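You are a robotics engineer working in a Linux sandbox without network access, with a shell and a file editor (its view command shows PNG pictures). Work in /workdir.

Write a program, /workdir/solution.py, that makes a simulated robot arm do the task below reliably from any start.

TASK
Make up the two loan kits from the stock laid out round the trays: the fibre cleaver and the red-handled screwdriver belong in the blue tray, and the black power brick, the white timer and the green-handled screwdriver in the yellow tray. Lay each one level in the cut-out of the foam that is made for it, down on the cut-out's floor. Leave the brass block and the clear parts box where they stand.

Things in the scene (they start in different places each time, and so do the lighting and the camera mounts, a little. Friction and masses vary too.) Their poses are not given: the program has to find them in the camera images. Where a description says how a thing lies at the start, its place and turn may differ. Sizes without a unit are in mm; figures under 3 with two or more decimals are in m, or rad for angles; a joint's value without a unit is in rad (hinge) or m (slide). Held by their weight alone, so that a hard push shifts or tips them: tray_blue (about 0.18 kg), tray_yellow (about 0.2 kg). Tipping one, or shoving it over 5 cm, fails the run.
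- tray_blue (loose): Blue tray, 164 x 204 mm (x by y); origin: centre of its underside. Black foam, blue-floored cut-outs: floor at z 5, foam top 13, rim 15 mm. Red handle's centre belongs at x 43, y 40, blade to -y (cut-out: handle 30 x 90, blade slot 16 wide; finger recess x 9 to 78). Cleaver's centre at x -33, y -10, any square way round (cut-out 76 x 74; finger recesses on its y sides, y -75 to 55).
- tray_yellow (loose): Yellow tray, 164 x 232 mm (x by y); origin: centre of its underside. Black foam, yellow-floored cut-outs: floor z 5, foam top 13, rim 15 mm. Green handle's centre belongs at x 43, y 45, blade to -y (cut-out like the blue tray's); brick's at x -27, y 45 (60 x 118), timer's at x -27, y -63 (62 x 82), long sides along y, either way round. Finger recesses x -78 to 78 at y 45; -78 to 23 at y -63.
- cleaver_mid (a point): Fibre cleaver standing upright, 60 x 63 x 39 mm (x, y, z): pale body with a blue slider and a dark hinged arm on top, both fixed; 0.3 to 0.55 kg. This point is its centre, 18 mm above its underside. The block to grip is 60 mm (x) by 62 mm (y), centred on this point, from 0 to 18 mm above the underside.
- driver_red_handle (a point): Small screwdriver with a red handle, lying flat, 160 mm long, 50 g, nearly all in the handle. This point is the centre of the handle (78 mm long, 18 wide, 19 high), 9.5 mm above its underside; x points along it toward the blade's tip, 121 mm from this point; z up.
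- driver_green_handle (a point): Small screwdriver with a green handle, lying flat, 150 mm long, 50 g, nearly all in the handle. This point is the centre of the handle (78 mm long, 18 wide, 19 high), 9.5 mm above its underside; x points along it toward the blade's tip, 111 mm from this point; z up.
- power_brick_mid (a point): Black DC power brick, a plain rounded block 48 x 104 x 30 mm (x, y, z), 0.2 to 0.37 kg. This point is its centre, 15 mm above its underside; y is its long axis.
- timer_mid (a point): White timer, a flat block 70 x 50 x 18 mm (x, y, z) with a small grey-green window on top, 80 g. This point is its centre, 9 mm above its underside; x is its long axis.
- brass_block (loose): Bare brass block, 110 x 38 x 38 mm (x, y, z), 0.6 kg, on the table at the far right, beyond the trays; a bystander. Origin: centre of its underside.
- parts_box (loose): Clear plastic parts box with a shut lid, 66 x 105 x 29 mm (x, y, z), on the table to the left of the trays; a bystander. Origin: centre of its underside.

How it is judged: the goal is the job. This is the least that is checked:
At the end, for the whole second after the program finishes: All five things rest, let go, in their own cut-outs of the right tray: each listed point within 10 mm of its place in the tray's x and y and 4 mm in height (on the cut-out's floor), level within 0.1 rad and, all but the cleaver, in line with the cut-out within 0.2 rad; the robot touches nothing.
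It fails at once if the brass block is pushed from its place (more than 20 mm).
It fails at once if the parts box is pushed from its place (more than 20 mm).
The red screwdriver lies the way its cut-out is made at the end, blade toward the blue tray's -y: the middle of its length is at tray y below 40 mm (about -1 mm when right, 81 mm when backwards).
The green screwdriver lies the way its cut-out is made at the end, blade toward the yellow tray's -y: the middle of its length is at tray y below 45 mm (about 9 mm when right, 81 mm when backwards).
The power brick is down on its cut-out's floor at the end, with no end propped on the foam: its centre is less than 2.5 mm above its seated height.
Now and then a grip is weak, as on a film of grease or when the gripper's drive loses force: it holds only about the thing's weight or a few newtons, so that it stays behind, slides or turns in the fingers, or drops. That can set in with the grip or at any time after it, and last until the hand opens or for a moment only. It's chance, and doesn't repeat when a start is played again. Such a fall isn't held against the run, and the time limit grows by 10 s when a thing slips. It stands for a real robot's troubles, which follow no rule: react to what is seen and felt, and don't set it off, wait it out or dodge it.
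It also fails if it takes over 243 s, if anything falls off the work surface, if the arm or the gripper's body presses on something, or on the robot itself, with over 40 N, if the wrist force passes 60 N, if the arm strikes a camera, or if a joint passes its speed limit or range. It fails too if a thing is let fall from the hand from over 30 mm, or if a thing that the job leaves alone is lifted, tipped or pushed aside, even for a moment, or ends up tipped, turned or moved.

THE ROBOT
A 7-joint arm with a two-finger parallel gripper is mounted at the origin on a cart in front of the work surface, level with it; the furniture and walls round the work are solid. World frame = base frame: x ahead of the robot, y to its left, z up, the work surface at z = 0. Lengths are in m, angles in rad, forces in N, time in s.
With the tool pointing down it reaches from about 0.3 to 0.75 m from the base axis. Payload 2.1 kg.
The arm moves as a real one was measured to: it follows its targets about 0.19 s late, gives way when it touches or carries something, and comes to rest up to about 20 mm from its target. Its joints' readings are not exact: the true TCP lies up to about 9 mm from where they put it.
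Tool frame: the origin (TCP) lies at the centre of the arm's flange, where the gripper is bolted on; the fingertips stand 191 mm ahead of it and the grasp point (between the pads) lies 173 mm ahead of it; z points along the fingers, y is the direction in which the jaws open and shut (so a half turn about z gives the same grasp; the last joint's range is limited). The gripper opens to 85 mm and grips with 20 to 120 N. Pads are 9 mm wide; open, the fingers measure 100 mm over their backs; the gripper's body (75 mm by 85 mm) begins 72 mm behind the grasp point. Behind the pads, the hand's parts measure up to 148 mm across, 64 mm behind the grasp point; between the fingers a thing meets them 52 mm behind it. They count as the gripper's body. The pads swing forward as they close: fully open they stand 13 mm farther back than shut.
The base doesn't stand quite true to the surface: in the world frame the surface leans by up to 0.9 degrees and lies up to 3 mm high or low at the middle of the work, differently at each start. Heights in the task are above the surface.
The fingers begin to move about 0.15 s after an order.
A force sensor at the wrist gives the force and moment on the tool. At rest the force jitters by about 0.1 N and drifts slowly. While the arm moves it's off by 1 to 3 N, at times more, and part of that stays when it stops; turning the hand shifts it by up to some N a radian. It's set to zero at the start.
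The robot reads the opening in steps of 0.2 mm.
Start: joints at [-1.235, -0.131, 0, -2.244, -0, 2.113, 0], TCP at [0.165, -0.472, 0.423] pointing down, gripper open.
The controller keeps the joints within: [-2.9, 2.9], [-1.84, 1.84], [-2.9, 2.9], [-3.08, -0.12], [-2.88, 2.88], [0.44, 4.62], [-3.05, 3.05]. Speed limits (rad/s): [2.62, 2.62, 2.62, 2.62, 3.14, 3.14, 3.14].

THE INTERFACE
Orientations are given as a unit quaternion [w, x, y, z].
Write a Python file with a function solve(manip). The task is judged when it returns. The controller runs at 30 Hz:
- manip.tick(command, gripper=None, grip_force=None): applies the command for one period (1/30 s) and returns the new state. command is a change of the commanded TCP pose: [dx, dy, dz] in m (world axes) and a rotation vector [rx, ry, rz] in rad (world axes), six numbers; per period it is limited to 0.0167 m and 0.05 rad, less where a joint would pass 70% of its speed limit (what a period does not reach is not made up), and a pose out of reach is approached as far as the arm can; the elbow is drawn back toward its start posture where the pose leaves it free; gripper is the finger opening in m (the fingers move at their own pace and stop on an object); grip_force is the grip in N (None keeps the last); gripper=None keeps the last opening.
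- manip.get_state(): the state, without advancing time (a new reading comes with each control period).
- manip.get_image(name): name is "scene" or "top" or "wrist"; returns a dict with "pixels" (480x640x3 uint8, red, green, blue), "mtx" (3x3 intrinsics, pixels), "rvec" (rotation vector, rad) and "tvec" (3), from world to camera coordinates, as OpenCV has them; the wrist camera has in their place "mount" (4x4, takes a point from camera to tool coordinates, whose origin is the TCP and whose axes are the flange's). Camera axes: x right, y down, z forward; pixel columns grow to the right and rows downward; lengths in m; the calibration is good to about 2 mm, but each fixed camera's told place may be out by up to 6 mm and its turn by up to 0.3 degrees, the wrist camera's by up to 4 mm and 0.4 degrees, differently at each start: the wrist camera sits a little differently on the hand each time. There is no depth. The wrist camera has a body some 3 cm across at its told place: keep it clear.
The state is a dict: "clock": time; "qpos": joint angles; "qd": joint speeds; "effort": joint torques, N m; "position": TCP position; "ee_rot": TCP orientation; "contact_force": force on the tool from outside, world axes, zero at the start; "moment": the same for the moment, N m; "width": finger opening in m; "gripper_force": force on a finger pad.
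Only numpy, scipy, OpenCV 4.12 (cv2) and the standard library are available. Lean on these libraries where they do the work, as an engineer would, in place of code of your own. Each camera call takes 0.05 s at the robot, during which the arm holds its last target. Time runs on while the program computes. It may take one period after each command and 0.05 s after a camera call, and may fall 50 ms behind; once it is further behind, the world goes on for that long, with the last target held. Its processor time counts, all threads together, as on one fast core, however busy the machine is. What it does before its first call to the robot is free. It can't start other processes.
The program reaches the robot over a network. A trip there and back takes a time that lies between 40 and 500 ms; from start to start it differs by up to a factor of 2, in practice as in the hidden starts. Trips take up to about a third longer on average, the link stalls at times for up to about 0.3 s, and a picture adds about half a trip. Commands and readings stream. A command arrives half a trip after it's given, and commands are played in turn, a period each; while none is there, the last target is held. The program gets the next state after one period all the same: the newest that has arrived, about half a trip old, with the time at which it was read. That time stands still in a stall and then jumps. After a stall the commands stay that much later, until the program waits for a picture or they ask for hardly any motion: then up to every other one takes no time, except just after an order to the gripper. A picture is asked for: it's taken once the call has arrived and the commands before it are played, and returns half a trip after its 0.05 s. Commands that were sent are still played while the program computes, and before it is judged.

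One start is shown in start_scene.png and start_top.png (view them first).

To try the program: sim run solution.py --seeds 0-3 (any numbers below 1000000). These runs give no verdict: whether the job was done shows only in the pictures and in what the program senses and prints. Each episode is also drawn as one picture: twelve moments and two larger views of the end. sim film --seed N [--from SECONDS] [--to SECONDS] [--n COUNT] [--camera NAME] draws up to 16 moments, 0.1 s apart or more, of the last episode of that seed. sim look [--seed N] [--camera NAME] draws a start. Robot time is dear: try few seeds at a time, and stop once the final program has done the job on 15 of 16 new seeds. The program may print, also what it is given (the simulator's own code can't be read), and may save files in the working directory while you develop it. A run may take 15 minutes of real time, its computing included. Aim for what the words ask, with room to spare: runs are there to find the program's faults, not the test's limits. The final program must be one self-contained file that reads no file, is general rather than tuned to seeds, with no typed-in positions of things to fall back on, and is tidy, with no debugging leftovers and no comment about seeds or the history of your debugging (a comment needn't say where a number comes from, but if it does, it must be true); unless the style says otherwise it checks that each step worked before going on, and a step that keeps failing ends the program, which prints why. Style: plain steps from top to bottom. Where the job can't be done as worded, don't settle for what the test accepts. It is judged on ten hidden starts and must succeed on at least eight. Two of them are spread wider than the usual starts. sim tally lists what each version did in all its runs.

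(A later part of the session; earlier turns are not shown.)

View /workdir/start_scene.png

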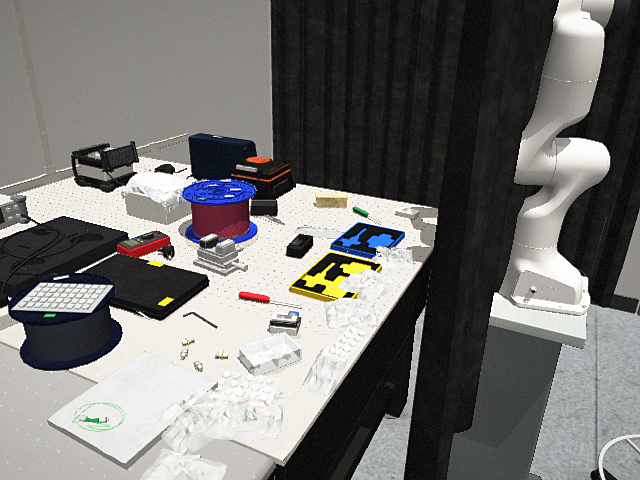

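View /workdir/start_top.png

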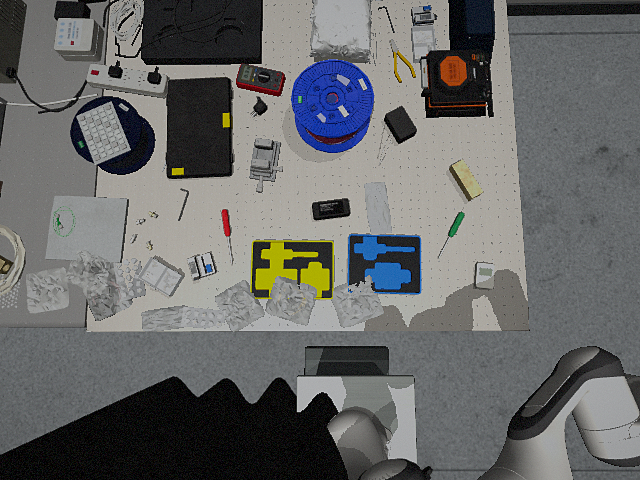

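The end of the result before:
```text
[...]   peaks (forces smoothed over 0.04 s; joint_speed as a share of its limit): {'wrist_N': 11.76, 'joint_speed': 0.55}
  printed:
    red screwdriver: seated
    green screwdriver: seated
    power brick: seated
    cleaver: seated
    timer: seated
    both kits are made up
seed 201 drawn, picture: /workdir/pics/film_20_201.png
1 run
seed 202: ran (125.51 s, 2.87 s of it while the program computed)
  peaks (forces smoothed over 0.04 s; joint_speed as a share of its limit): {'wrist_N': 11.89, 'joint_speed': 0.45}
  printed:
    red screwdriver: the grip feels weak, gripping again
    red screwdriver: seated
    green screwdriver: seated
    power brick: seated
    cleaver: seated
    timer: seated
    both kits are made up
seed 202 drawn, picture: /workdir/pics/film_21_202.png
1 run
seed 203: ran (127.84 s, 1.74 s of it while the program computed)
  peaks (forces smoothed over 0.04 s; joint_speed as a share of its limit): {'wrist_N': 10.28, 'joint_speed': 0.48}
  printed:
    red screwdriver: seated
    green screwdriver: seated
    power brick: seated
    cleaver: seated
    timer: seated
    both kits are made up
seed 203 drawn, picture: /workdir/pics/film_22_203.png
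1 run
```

```bash
cd /workdir && sim look --seed 200 --camera top; cat > ends.py <<'EOF'
import cv2,glob,sys,subprocess,re,numpy as np
rows=[]
for s in sys.argv[1:]:
    f=cv2.imread(glob.glob(f'pics/film_*_{s}.png')[-1]);w,t=f[675:,:600],f[675:,600:]
    o=subprocess.run(['sim','look','--seed',s,'--camera','top'],capture_output=True,text=True).stdout
    a=cv2.resize(cv2.imread(re.search(r'/\S+\.png',o).group(0)),t.shape[1::-1],interpolation=cv2.INTER_AREA)
    d=cv2.absdiff(a,t)*2
    c=lambda i:cv2.resize(i[120:320,100:500],(900,450),interpolation=cv2.INTER_CUBIC)
    r=np.hstack([w,c(t),cv2.resize(c(d),(600,450))]);cv2.putText(r,s,(5,50),0,1,(0,0,255),2);rows.append(r)
cv2.imwrite('m.png',np.vstack(rows))
EOF
python3 ends.py 200 201 202 203
```

View /workdir/m.png

```text
picture: /workdir/pics/look_171.png
```

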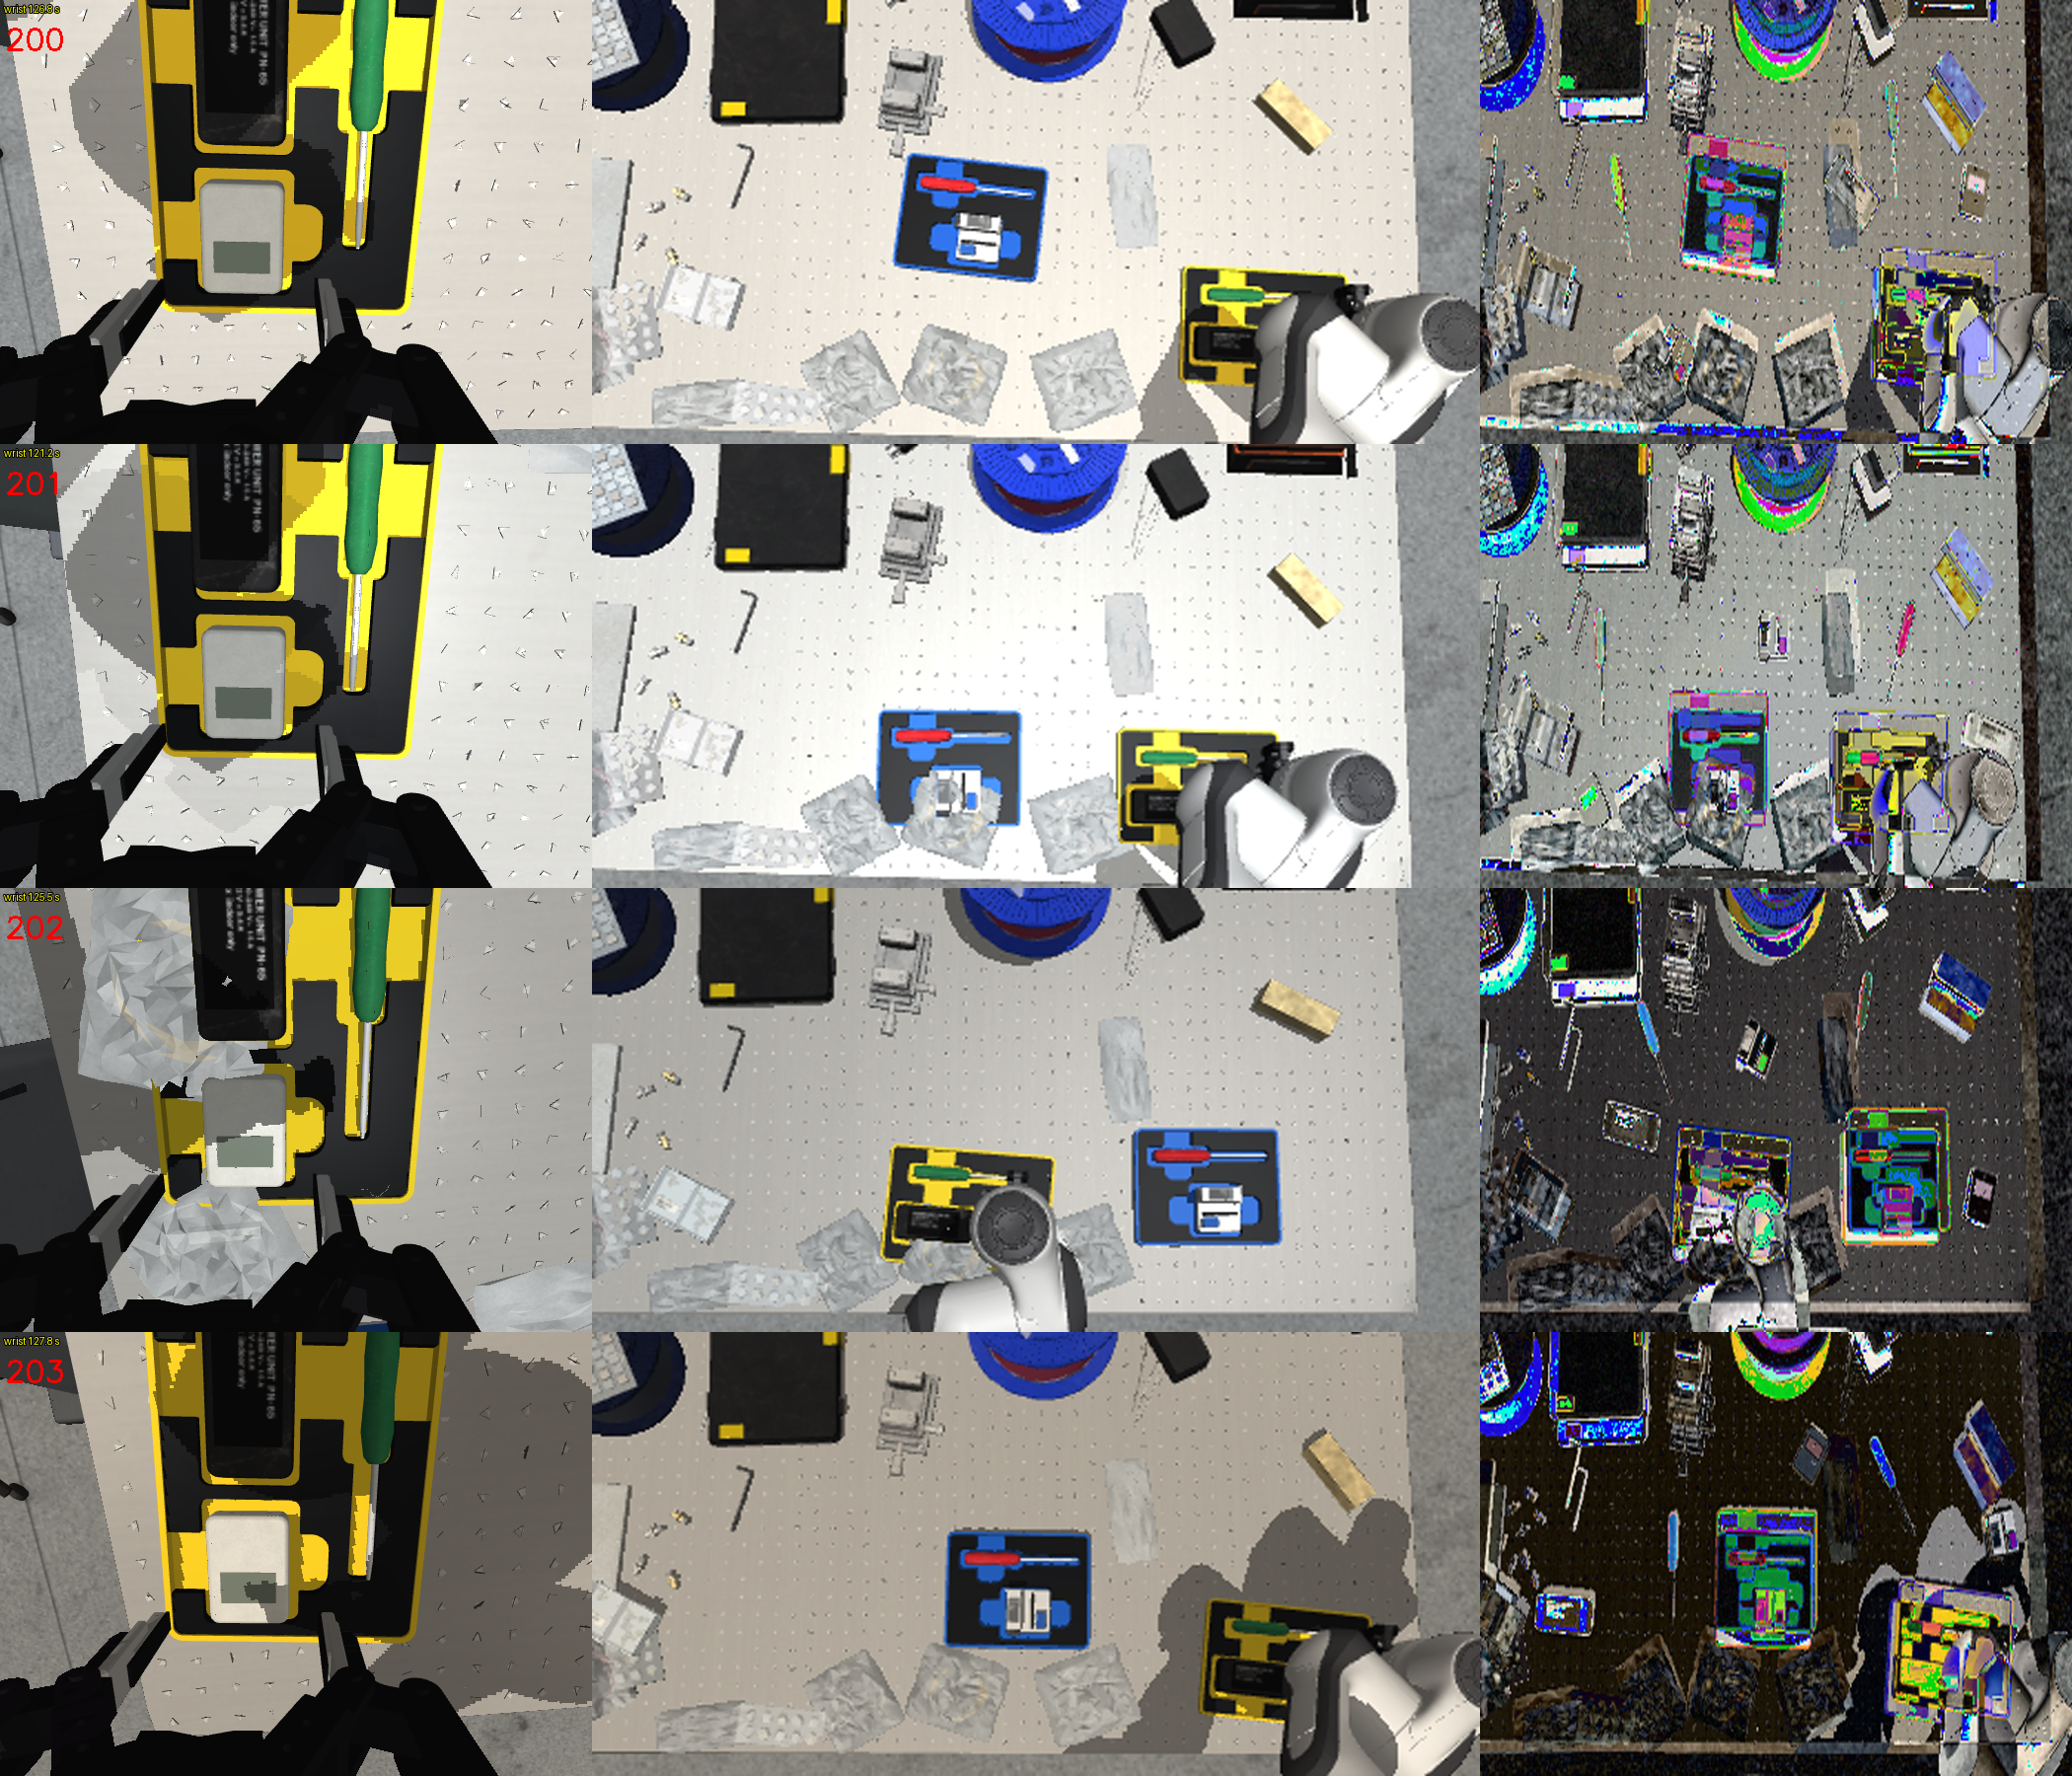

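```bash
cd /workdir && python3 -c "
import cv2
print(cv2.imread('pics/look_171.png').shape,cv2.imread('pics/film_19_200.png').shape)"
for s in 204 205 206 207; do sim run solution.py --seeds $s > f$s.txt 2>&1 & sleep 3; done; wait; grep -hv ": seated$\|printed\|1 run\|drawn" f20[4-7].txt
```

```text
(480, 640, 3) (1125, 1200, 3)
seed 204: ran (142.68 s, 2.67 s of it while the program computed)
  peaks (forces smoothed over 0.04 s; joint_speed as a share of its limit): {'wrist_N': 12.05, 'joint_speed': 0.43}
    both kits are made up
seed 205: ran (140.46 s, 1.8 s of it while the program computed)
  peaks (forces smoothed over 0.04 s; joint_speed as a share of its limit): {'wrist_N': 12.96, 'joint_speed': 0.47}
    both kits are made up
seed 206: ran (141.45 s, 2.02 s of it while the program computed)
  peaks (forces smoothed over 0.04 s; joint_speed as a share of its limit): {'wrist_N': 12.14, 'joint_speed': 0.51}
    both kits are made up
seed 207: ran (125.92 s, 1.56 s of it while the program computed)
  peaks (forces smoothed over 0.04 s; joint_speed as a share of its limit): {'wrist_N': 13.49, 'joint_speed': 0.49}
    both kits are made up
```

```bash
cd /workdir && sim film --seed 204 --camera top --n 2; python3 -c "
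import cv2,glob,os
f=max(glob.glob('pics/*'),key=os.path.getmtime);print(f,cv2.imread(f).shape);cv2.imwrite('m.png',cv2.imread(f))"
```

View /workdir/m.png

```text
picture: /workdir/pics/part_0_204.png
pics/part_0_204.png (450, 1200, 3)
```

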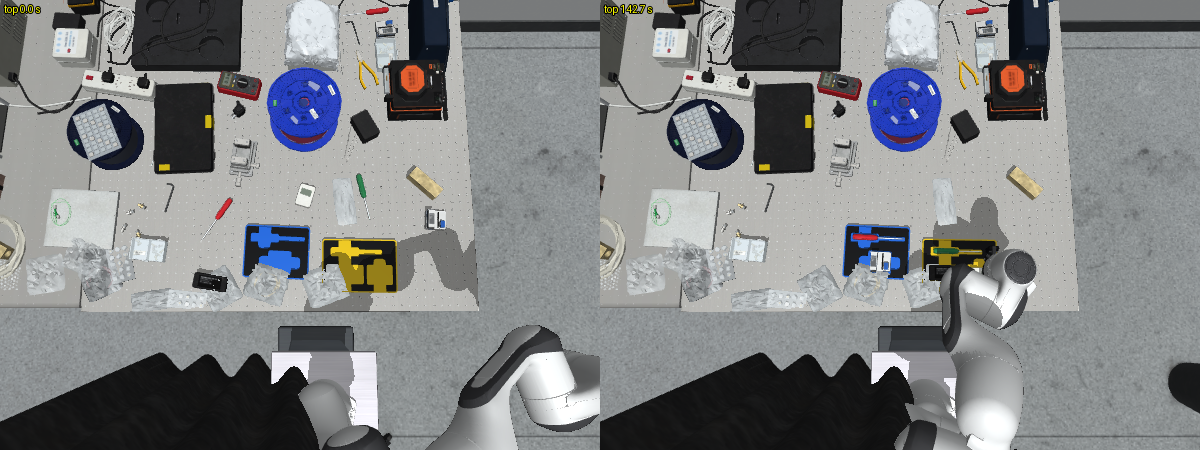

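```bash
cd /workdir && cat > ends.py <<'EOF'
import cv2,glob,sys,subprocess,re,numpy as np
rows=[]
for s in sys.argv[1:]:
    w=cv2.imread(glob.glob(f'pics/film_*_{s}.png')[-1])[675:,:600]
    o=subprocess.run(['sim','film','--seed',s,'--camera','top','--n','2'],capture_output=True,text=True).stdout
    f=cv2.imread(re.search(r'/\S+\.png',o).group(0));a,t=f[:,:600],f[:,600:]
    d=cv2.multiply(cv2.absdiff(a,t),(3,3,3,0))
    c=lambda i:cv2.resize(i[130:330,90:490],(700,350),interpolation=cv2.INTER_CUBIC)
    r=np.hstack([cv2.resize(w,(467,350)),c(t),c(d)]);cv2.putText(r,s,(5,50),0,1,(0,0,255),2);rows.append(r)
cv2.imwrite('m.png',np.vstack(rows))
EOF
python3 ends.py 200 201 202 203; cp m.png m0.png; python3 ends.py 204 205 206 207
```

View /workdir/m0.png

View /workdir/m.png

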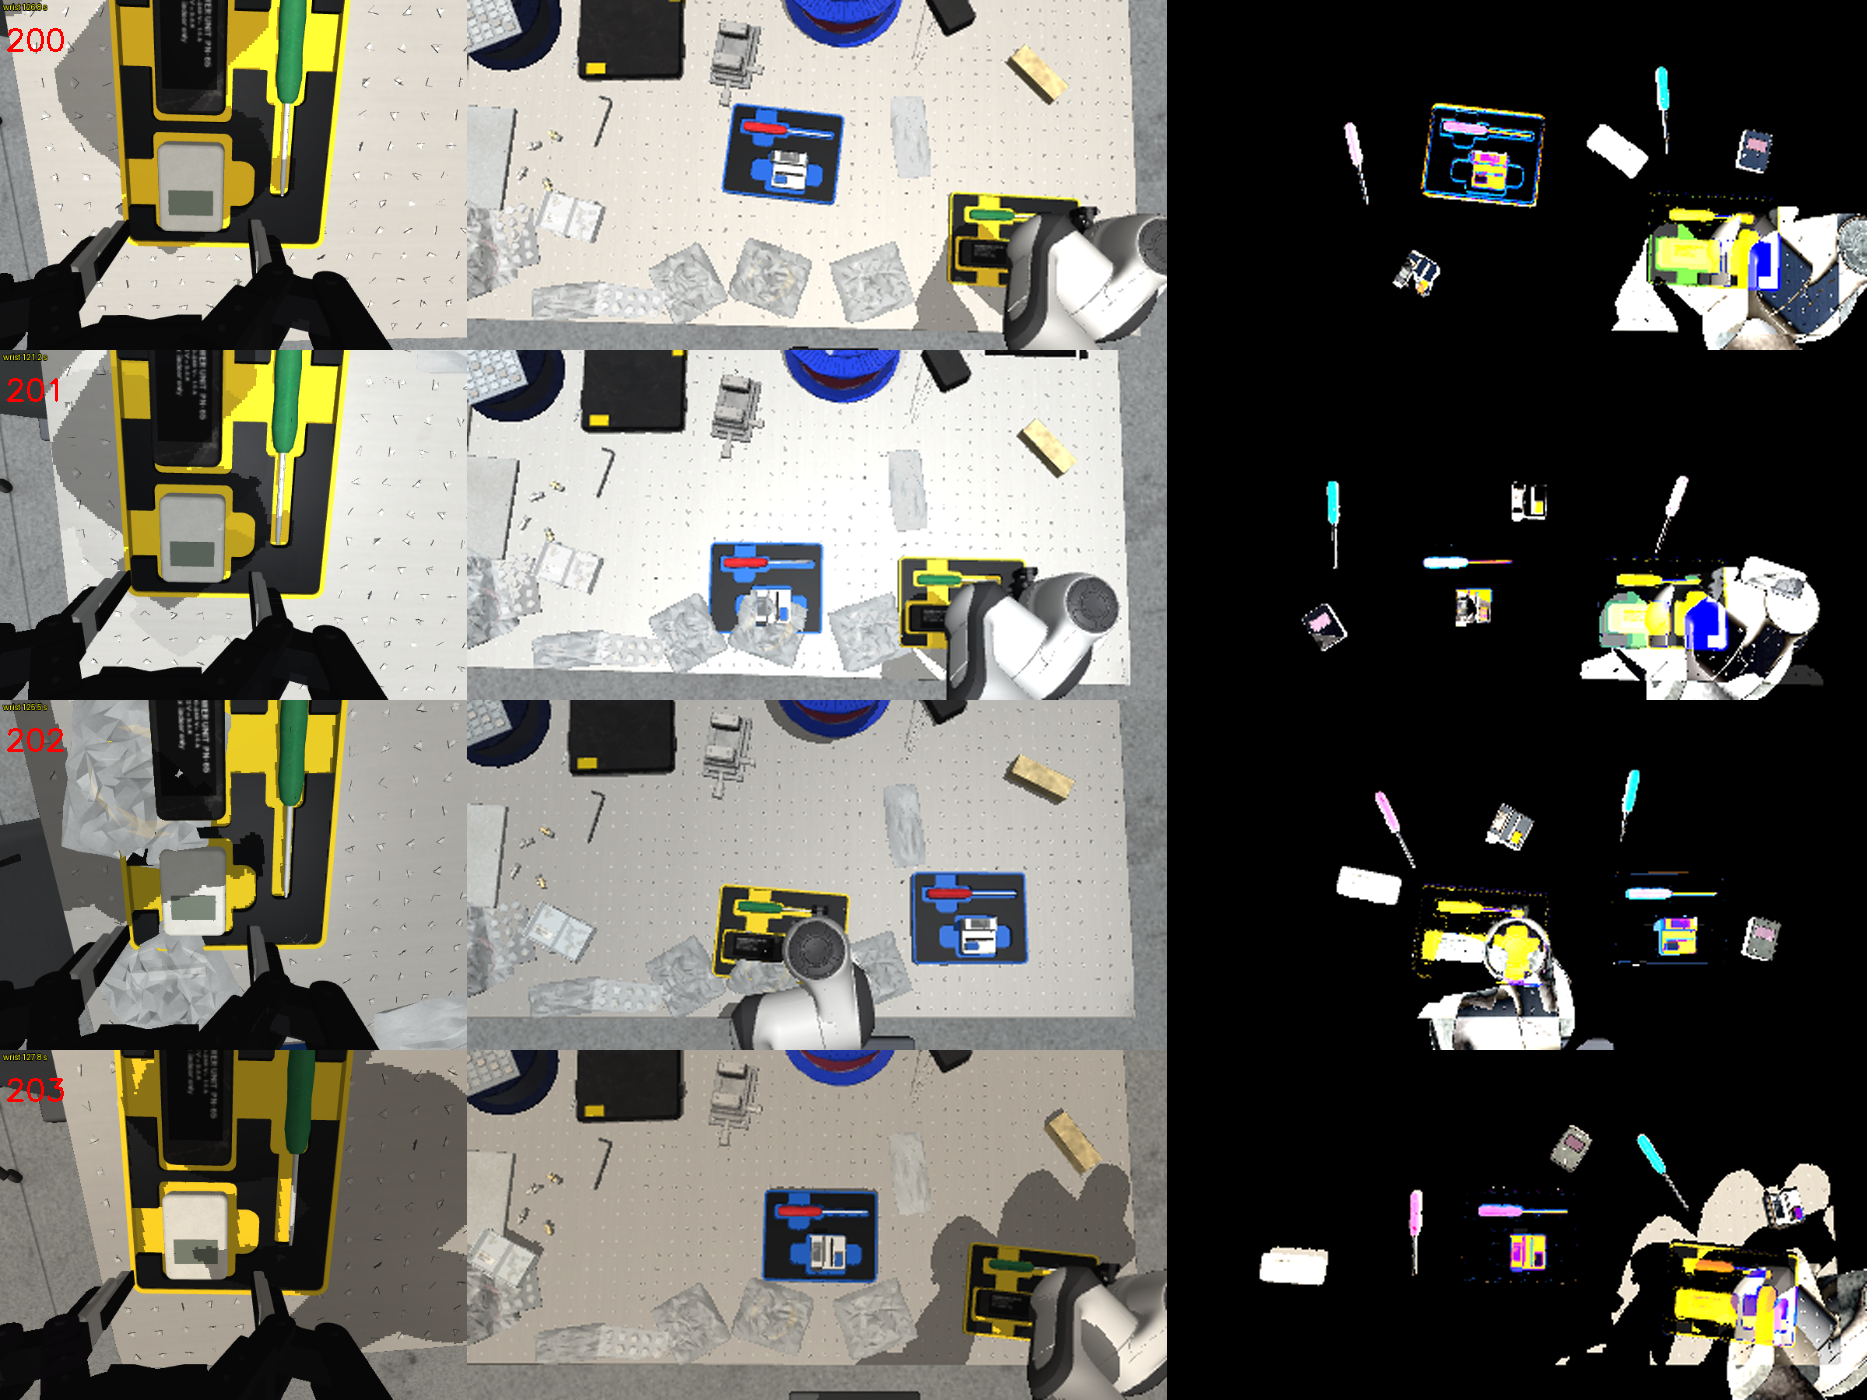

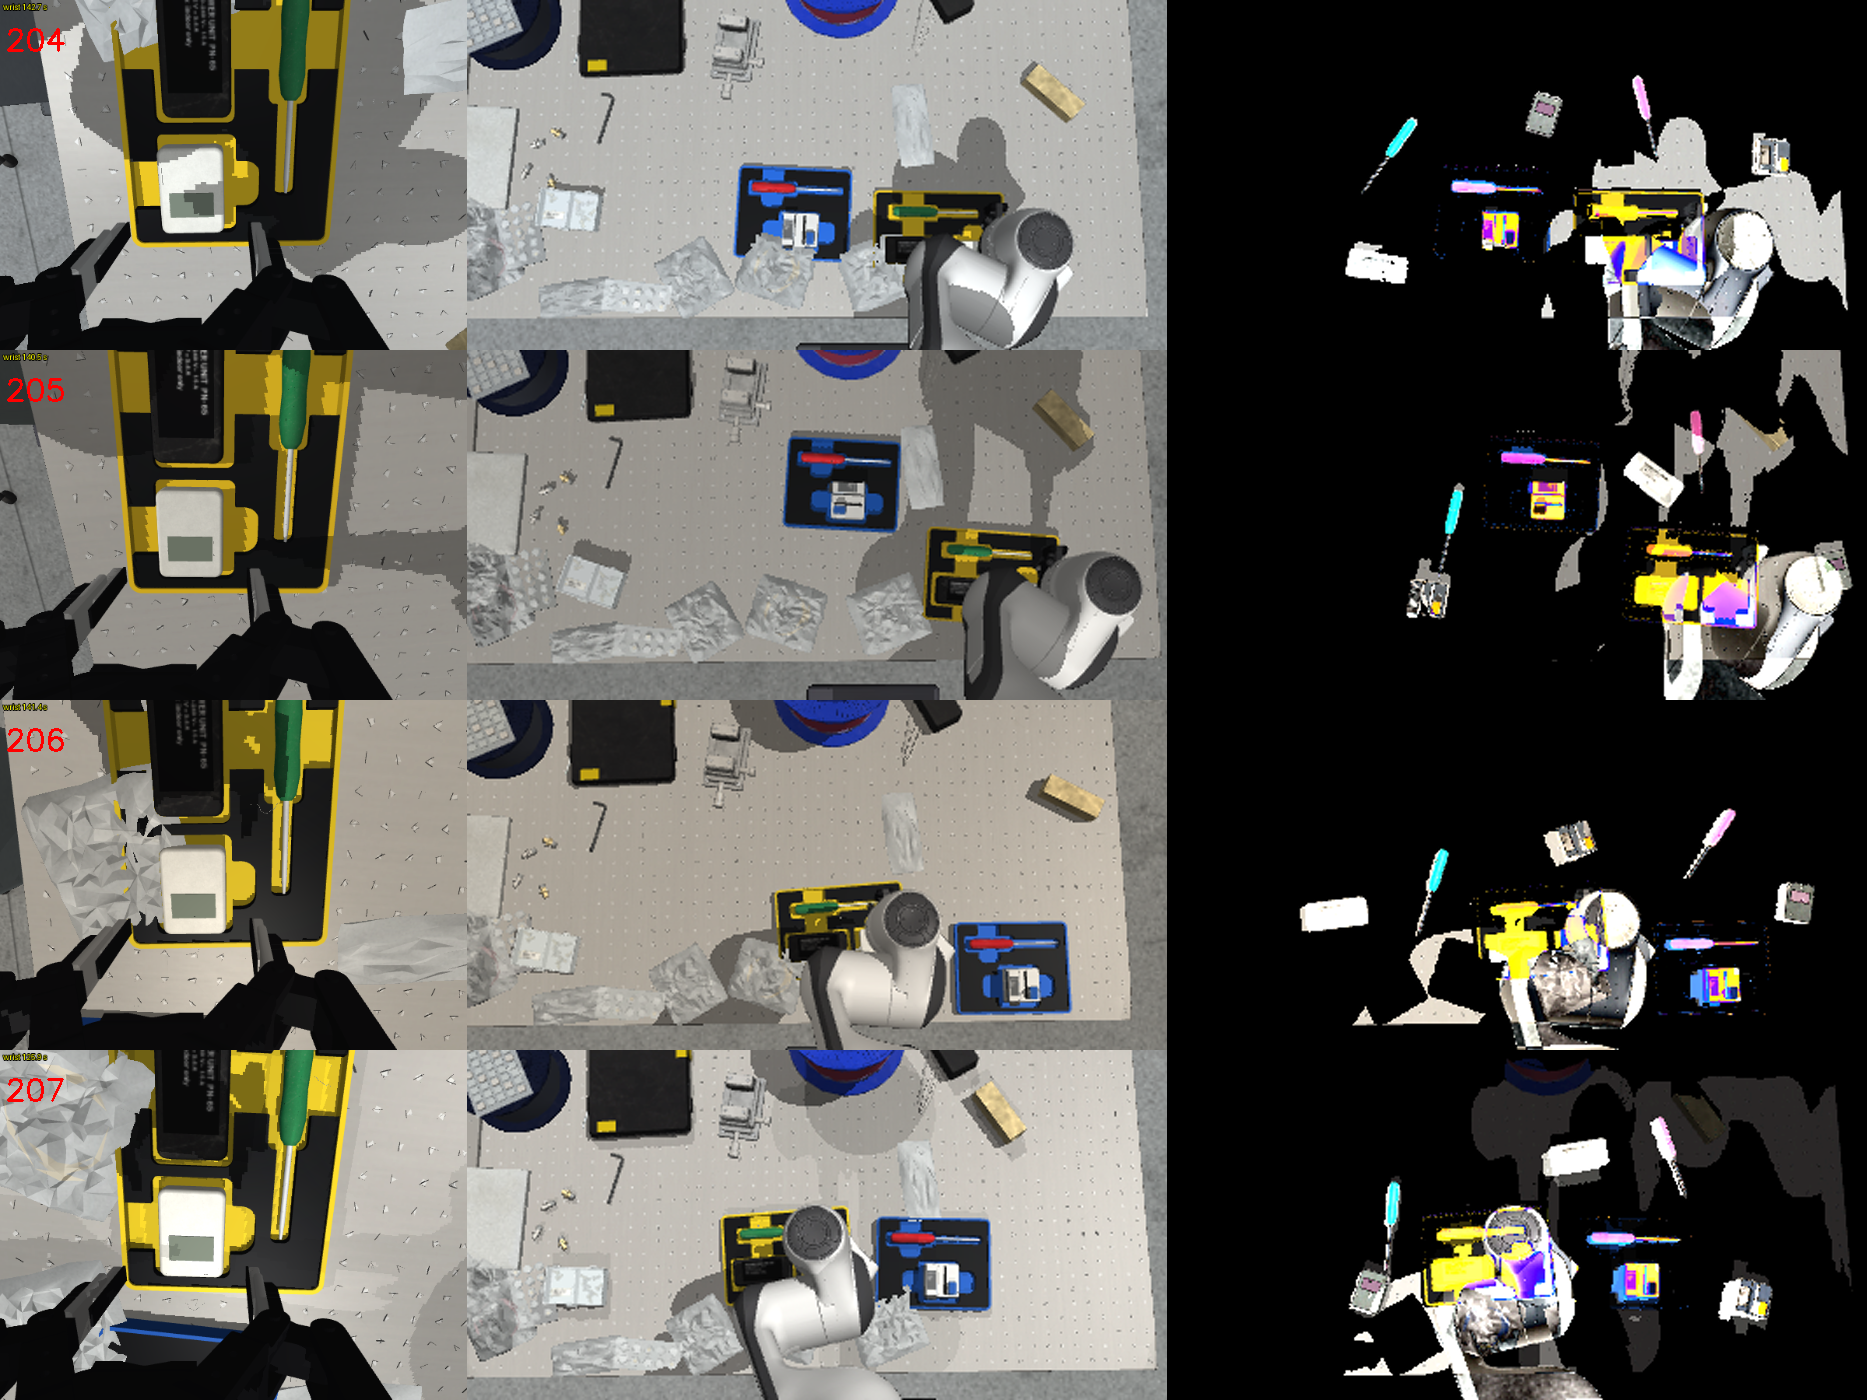

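```bash
cd /workdir && for b in "208 209 210 211" "212 213 214 215"; do for s in $b; do sim run solution.py --seeds $s > f$s.txt 2>&1 & sleep 3; done; wait; done; grep -hv ": seated$\|printed\|1 run\|drawn" f20[89].txt f21?.txt; python3 ends.py 208 209 210 211; cp m.png m0.png; python3 ends.py 212 213 214 215
```

View /workdir/m0.png

View /workdir/m.png

```text
seed 208: ran (127.45 s, 2.46 s of it while the program computed)
  peaks (forces smoothed over 0.04 s; joint_speed as a share of its limit): {'wrist_N': 10.22, 'joint_speed': 0.46}
    both kits are made up
seed 209: ran (140.99 s, 2.46 s of it while the program computed)
  peaks (forces smoothed over 0.04 s; joint_speed as a share of its limit): {'wrist_N': 12.86, 'joint_speed': 0.4}
    both kits are made up
seed 210: ran (139.57 s, 2.58 s of it while the program computed)
  peaks (forces smoothed over 0.04 s; joint_speed as a share of its limit): {'wrist_N': 11.6, 'joint_speed': 0.5}
    both kits are made up
seed 211: ran (124.82 s, 2.07 s of it while the program computed)
  peaks (forces smoothed over 0.04 s; joint_speed as a share of its limit): {'wrist_N': 10.29, 'joint_speed': 0.45}
    both kits are made up
seed 212: ran (128.44 s, 1.94 s of it while the program computed)
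  peaks (forces smoothed over 0.04 s; joint_speed as a share of its limit): {'wrist_N': 13.07, 'joint_speed': 0.44}
    both kits are made up
seed 213: ran (149.17 s, 2.13 s of it while the program computed)
  peaks (forces smoothed over 0.04 s; joint_speed as a share of its limit): {'wrist_N': 9.92, 'joint_speed': 0.43}
    both kits are made up
seed 214: ran (143.12 s, 2.21 s of it while the program computed)
  peaks (forces smoothed over 0.04 s; joint_speed as a share of its limit): {'wrist_N': 11.91, 'joint_speed': 0.48}
    both kits are made up
seed 215: ran (144.59 s, 3.62 s of it while the program computed)
  peaks (forces smoothed over 0.04 s; joint_speed as a share of its limit): {'wrist_N': 13.87, 'joint_speed': 0.46}
    power brick: slipped out of the hand
    both kits are made up
```

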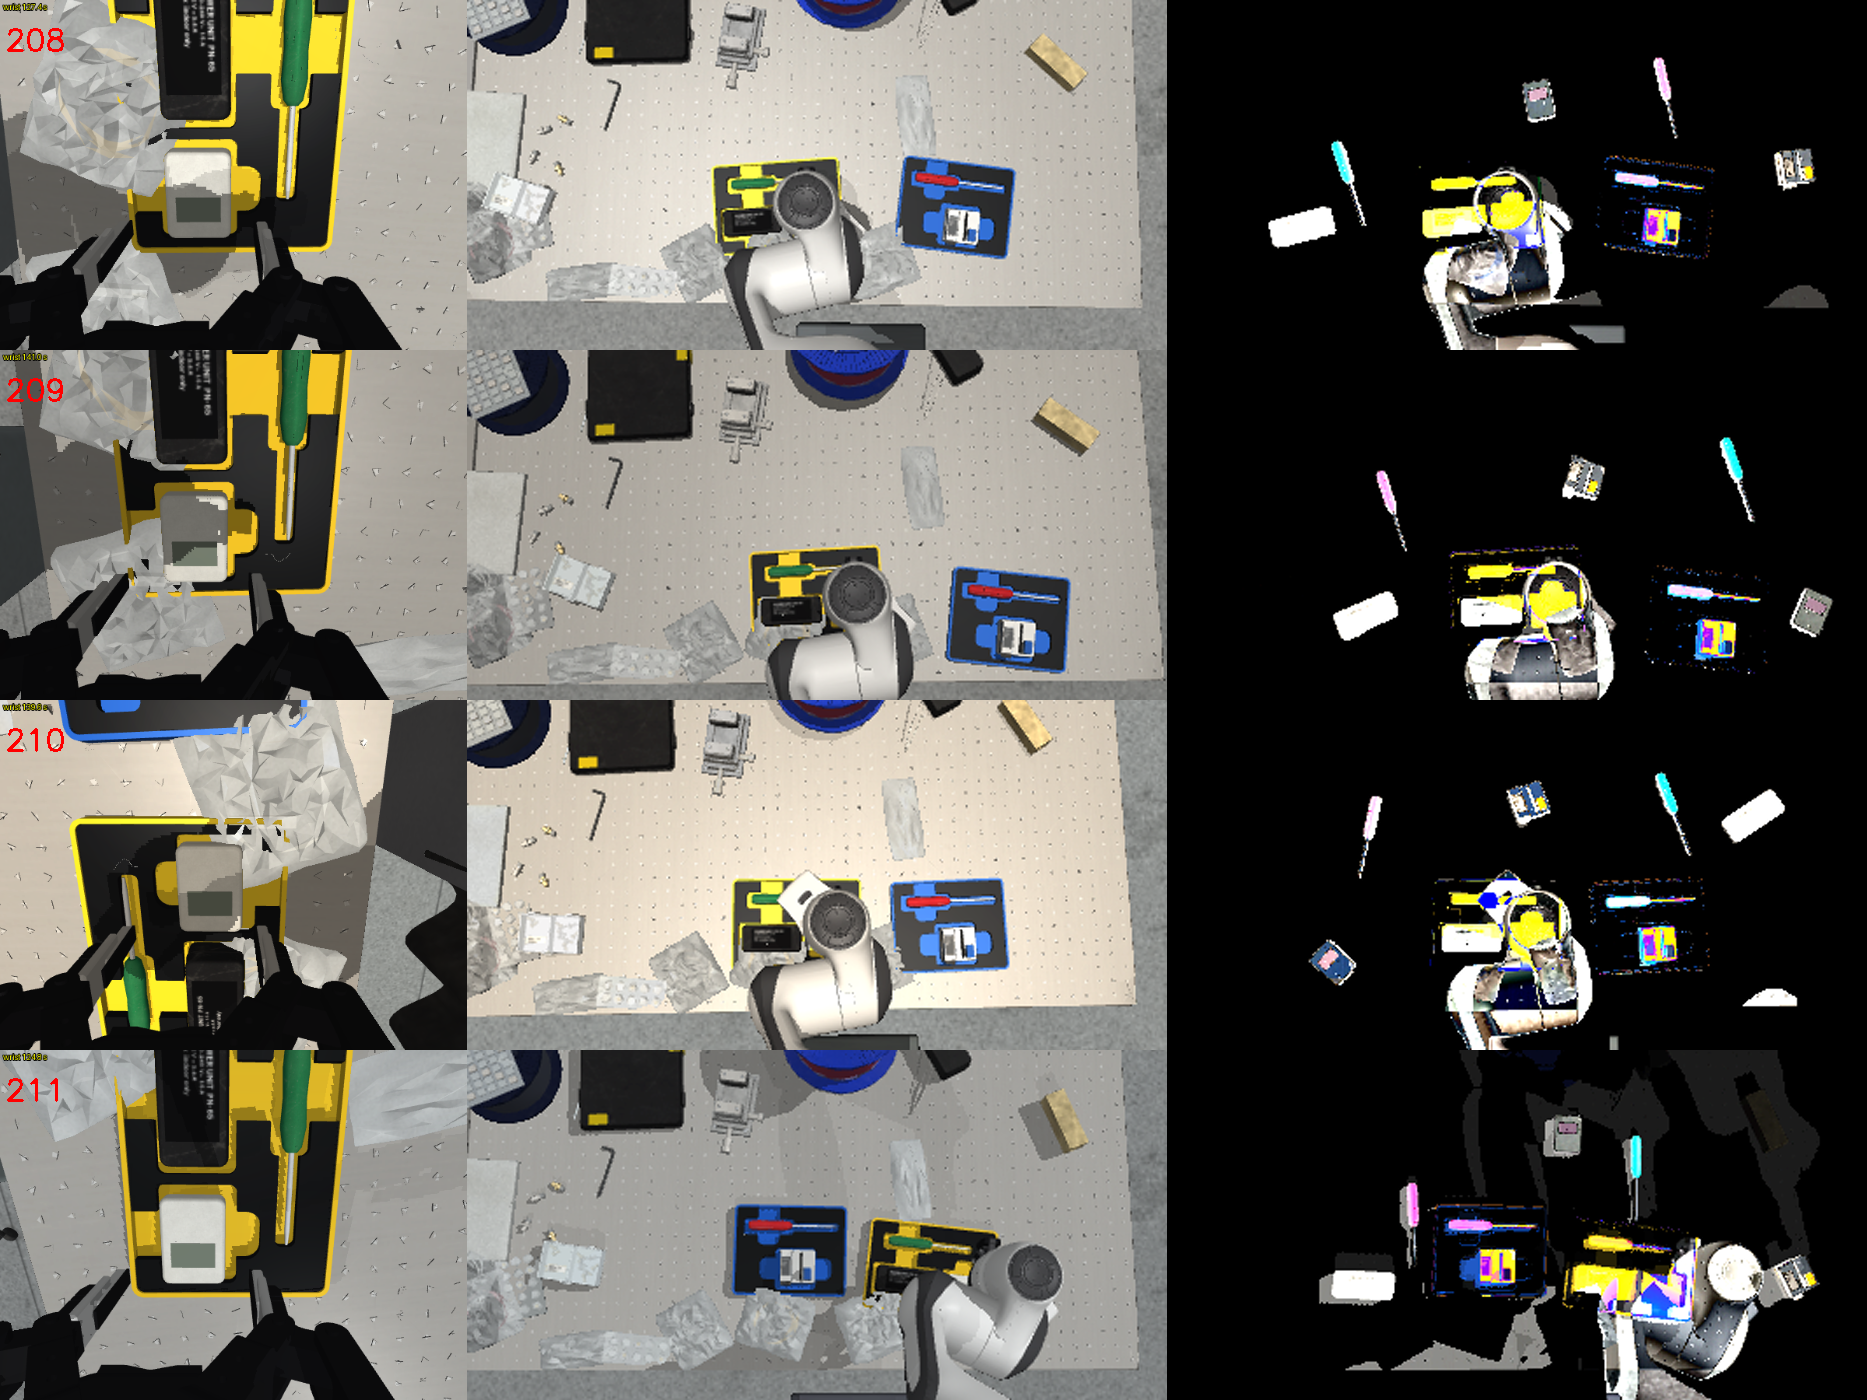

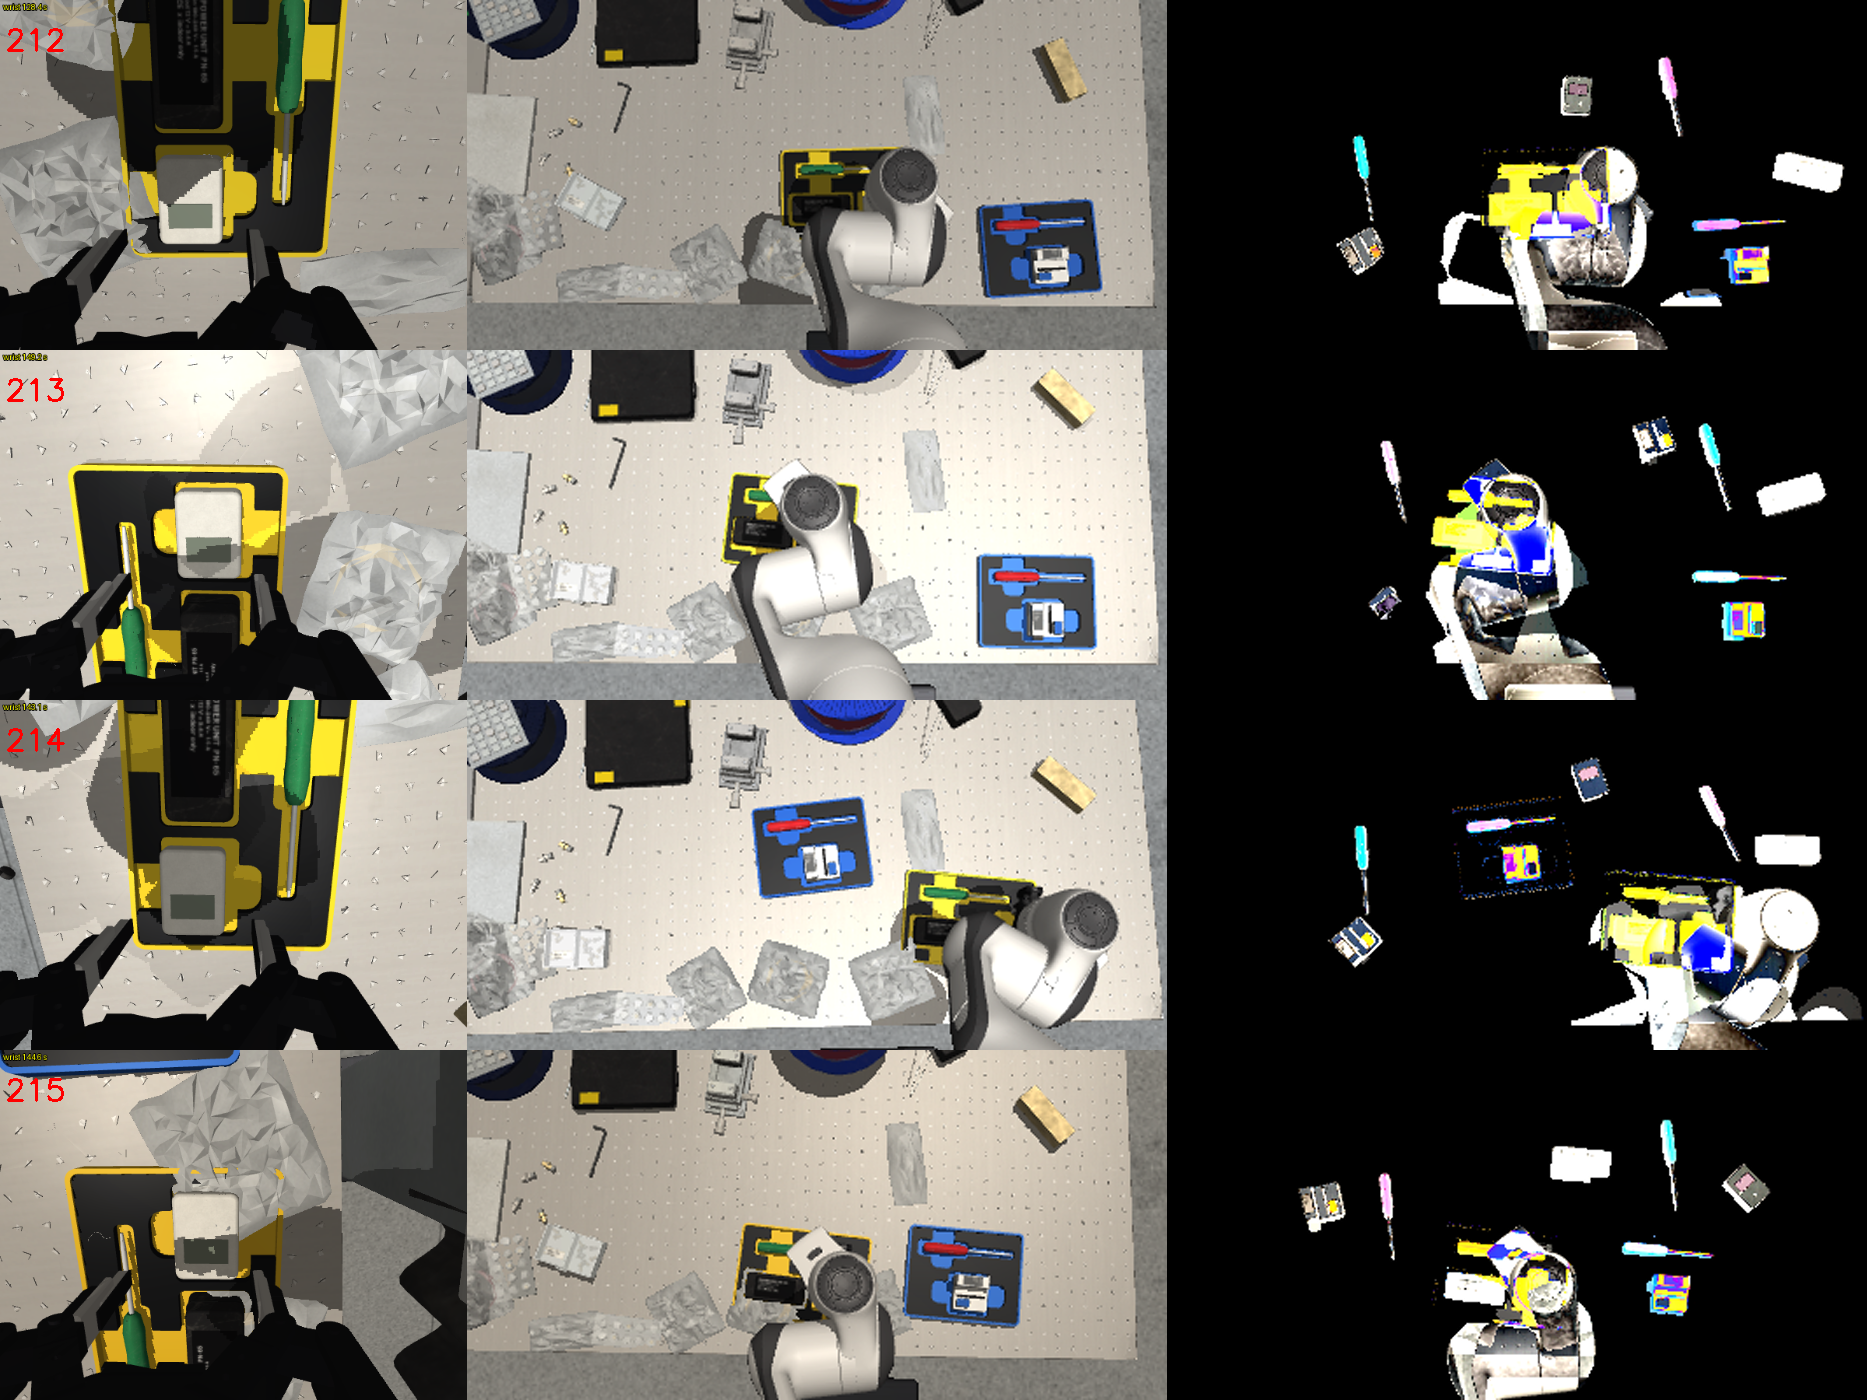

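```bash
cd /workdir && md5sum solution.py; sim tally; grep -h "by feel" f2*.txt | wc -l; grep -n "open(\|import " solution.py
```

```text
8a769280b3a26320fdce6f17f93868ef  solution.py
version 1, probe.py: 1 runs, on seeds 0; peak wrist force 1 N, highest fall 0 mm, largest shift of a thing to be left alone 0 mm
version 2, probe2.py: 1 runs, on seeds 0; peak wrist force 29 N, highest fall 0 mm, largest shift of a thing to be left alone 0 mm
version 3, dev.py: 1 runs, on seeds 0; peak wrist force 24 N, highest fall 1 mm, largest shift of a thing to be left alone 0 mm
version 4, dev.py: 1 runs, on seeds 1; peak wrist force 17 N, highest fall 2 mm, largest shift of a thing to be left alone 0 mm
version 5, dev.py: 3 runs, on seeds 2-4; peak wrist force 14 N, highest fall 0 mm, largest shift of a thing to be left alone 0 mm
version 6, drops.py: 2 runs, on seeds 26,66; peak wrist force 12 N, highest fall 30 mm, largest shift of a thing to be left alone 0 mm
version 7, dev.py: 4 runs, on seeds 26,61,108,120; peak wrist force 14 N, highest fall 0 mm, largest shift of a thing to be left alone 0 mm
version 8, drops.py: 3 runs, on seeds 80,114,117; peak wrist force 13 N, highest fall 39 mm, largest shift of a thing to be left alone 0 mm
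version 9, dev.py: 1 runs, on seeds 117; peak wrist force 14 N, highest fall 0 mm, largest shift of a thing to be left alone 0 mm
version 10, drops.py: 1 runs, on seeds 72; peak wrist force 12 N, highest fall 25 mm, largest shift of a thing to be left alone 0 mm
version 11, solution.py as it stands: 16 runs, on seeds 200-215; peak wrist force 15 N, highest fall 0 mm, largest shift of a thing to be left alone 0 mm
0
7:from collections import deque
8:from dataclasses import dataclass
10:import cv2
11:import numpy as np
12:from numpy.lib.stride_tricks import sliding_window_view
13:from scipy.ndimage import map_coordinates
14:from scipy.optimize import least_squares
15:from scipy.spatial.transform import Rotation
```

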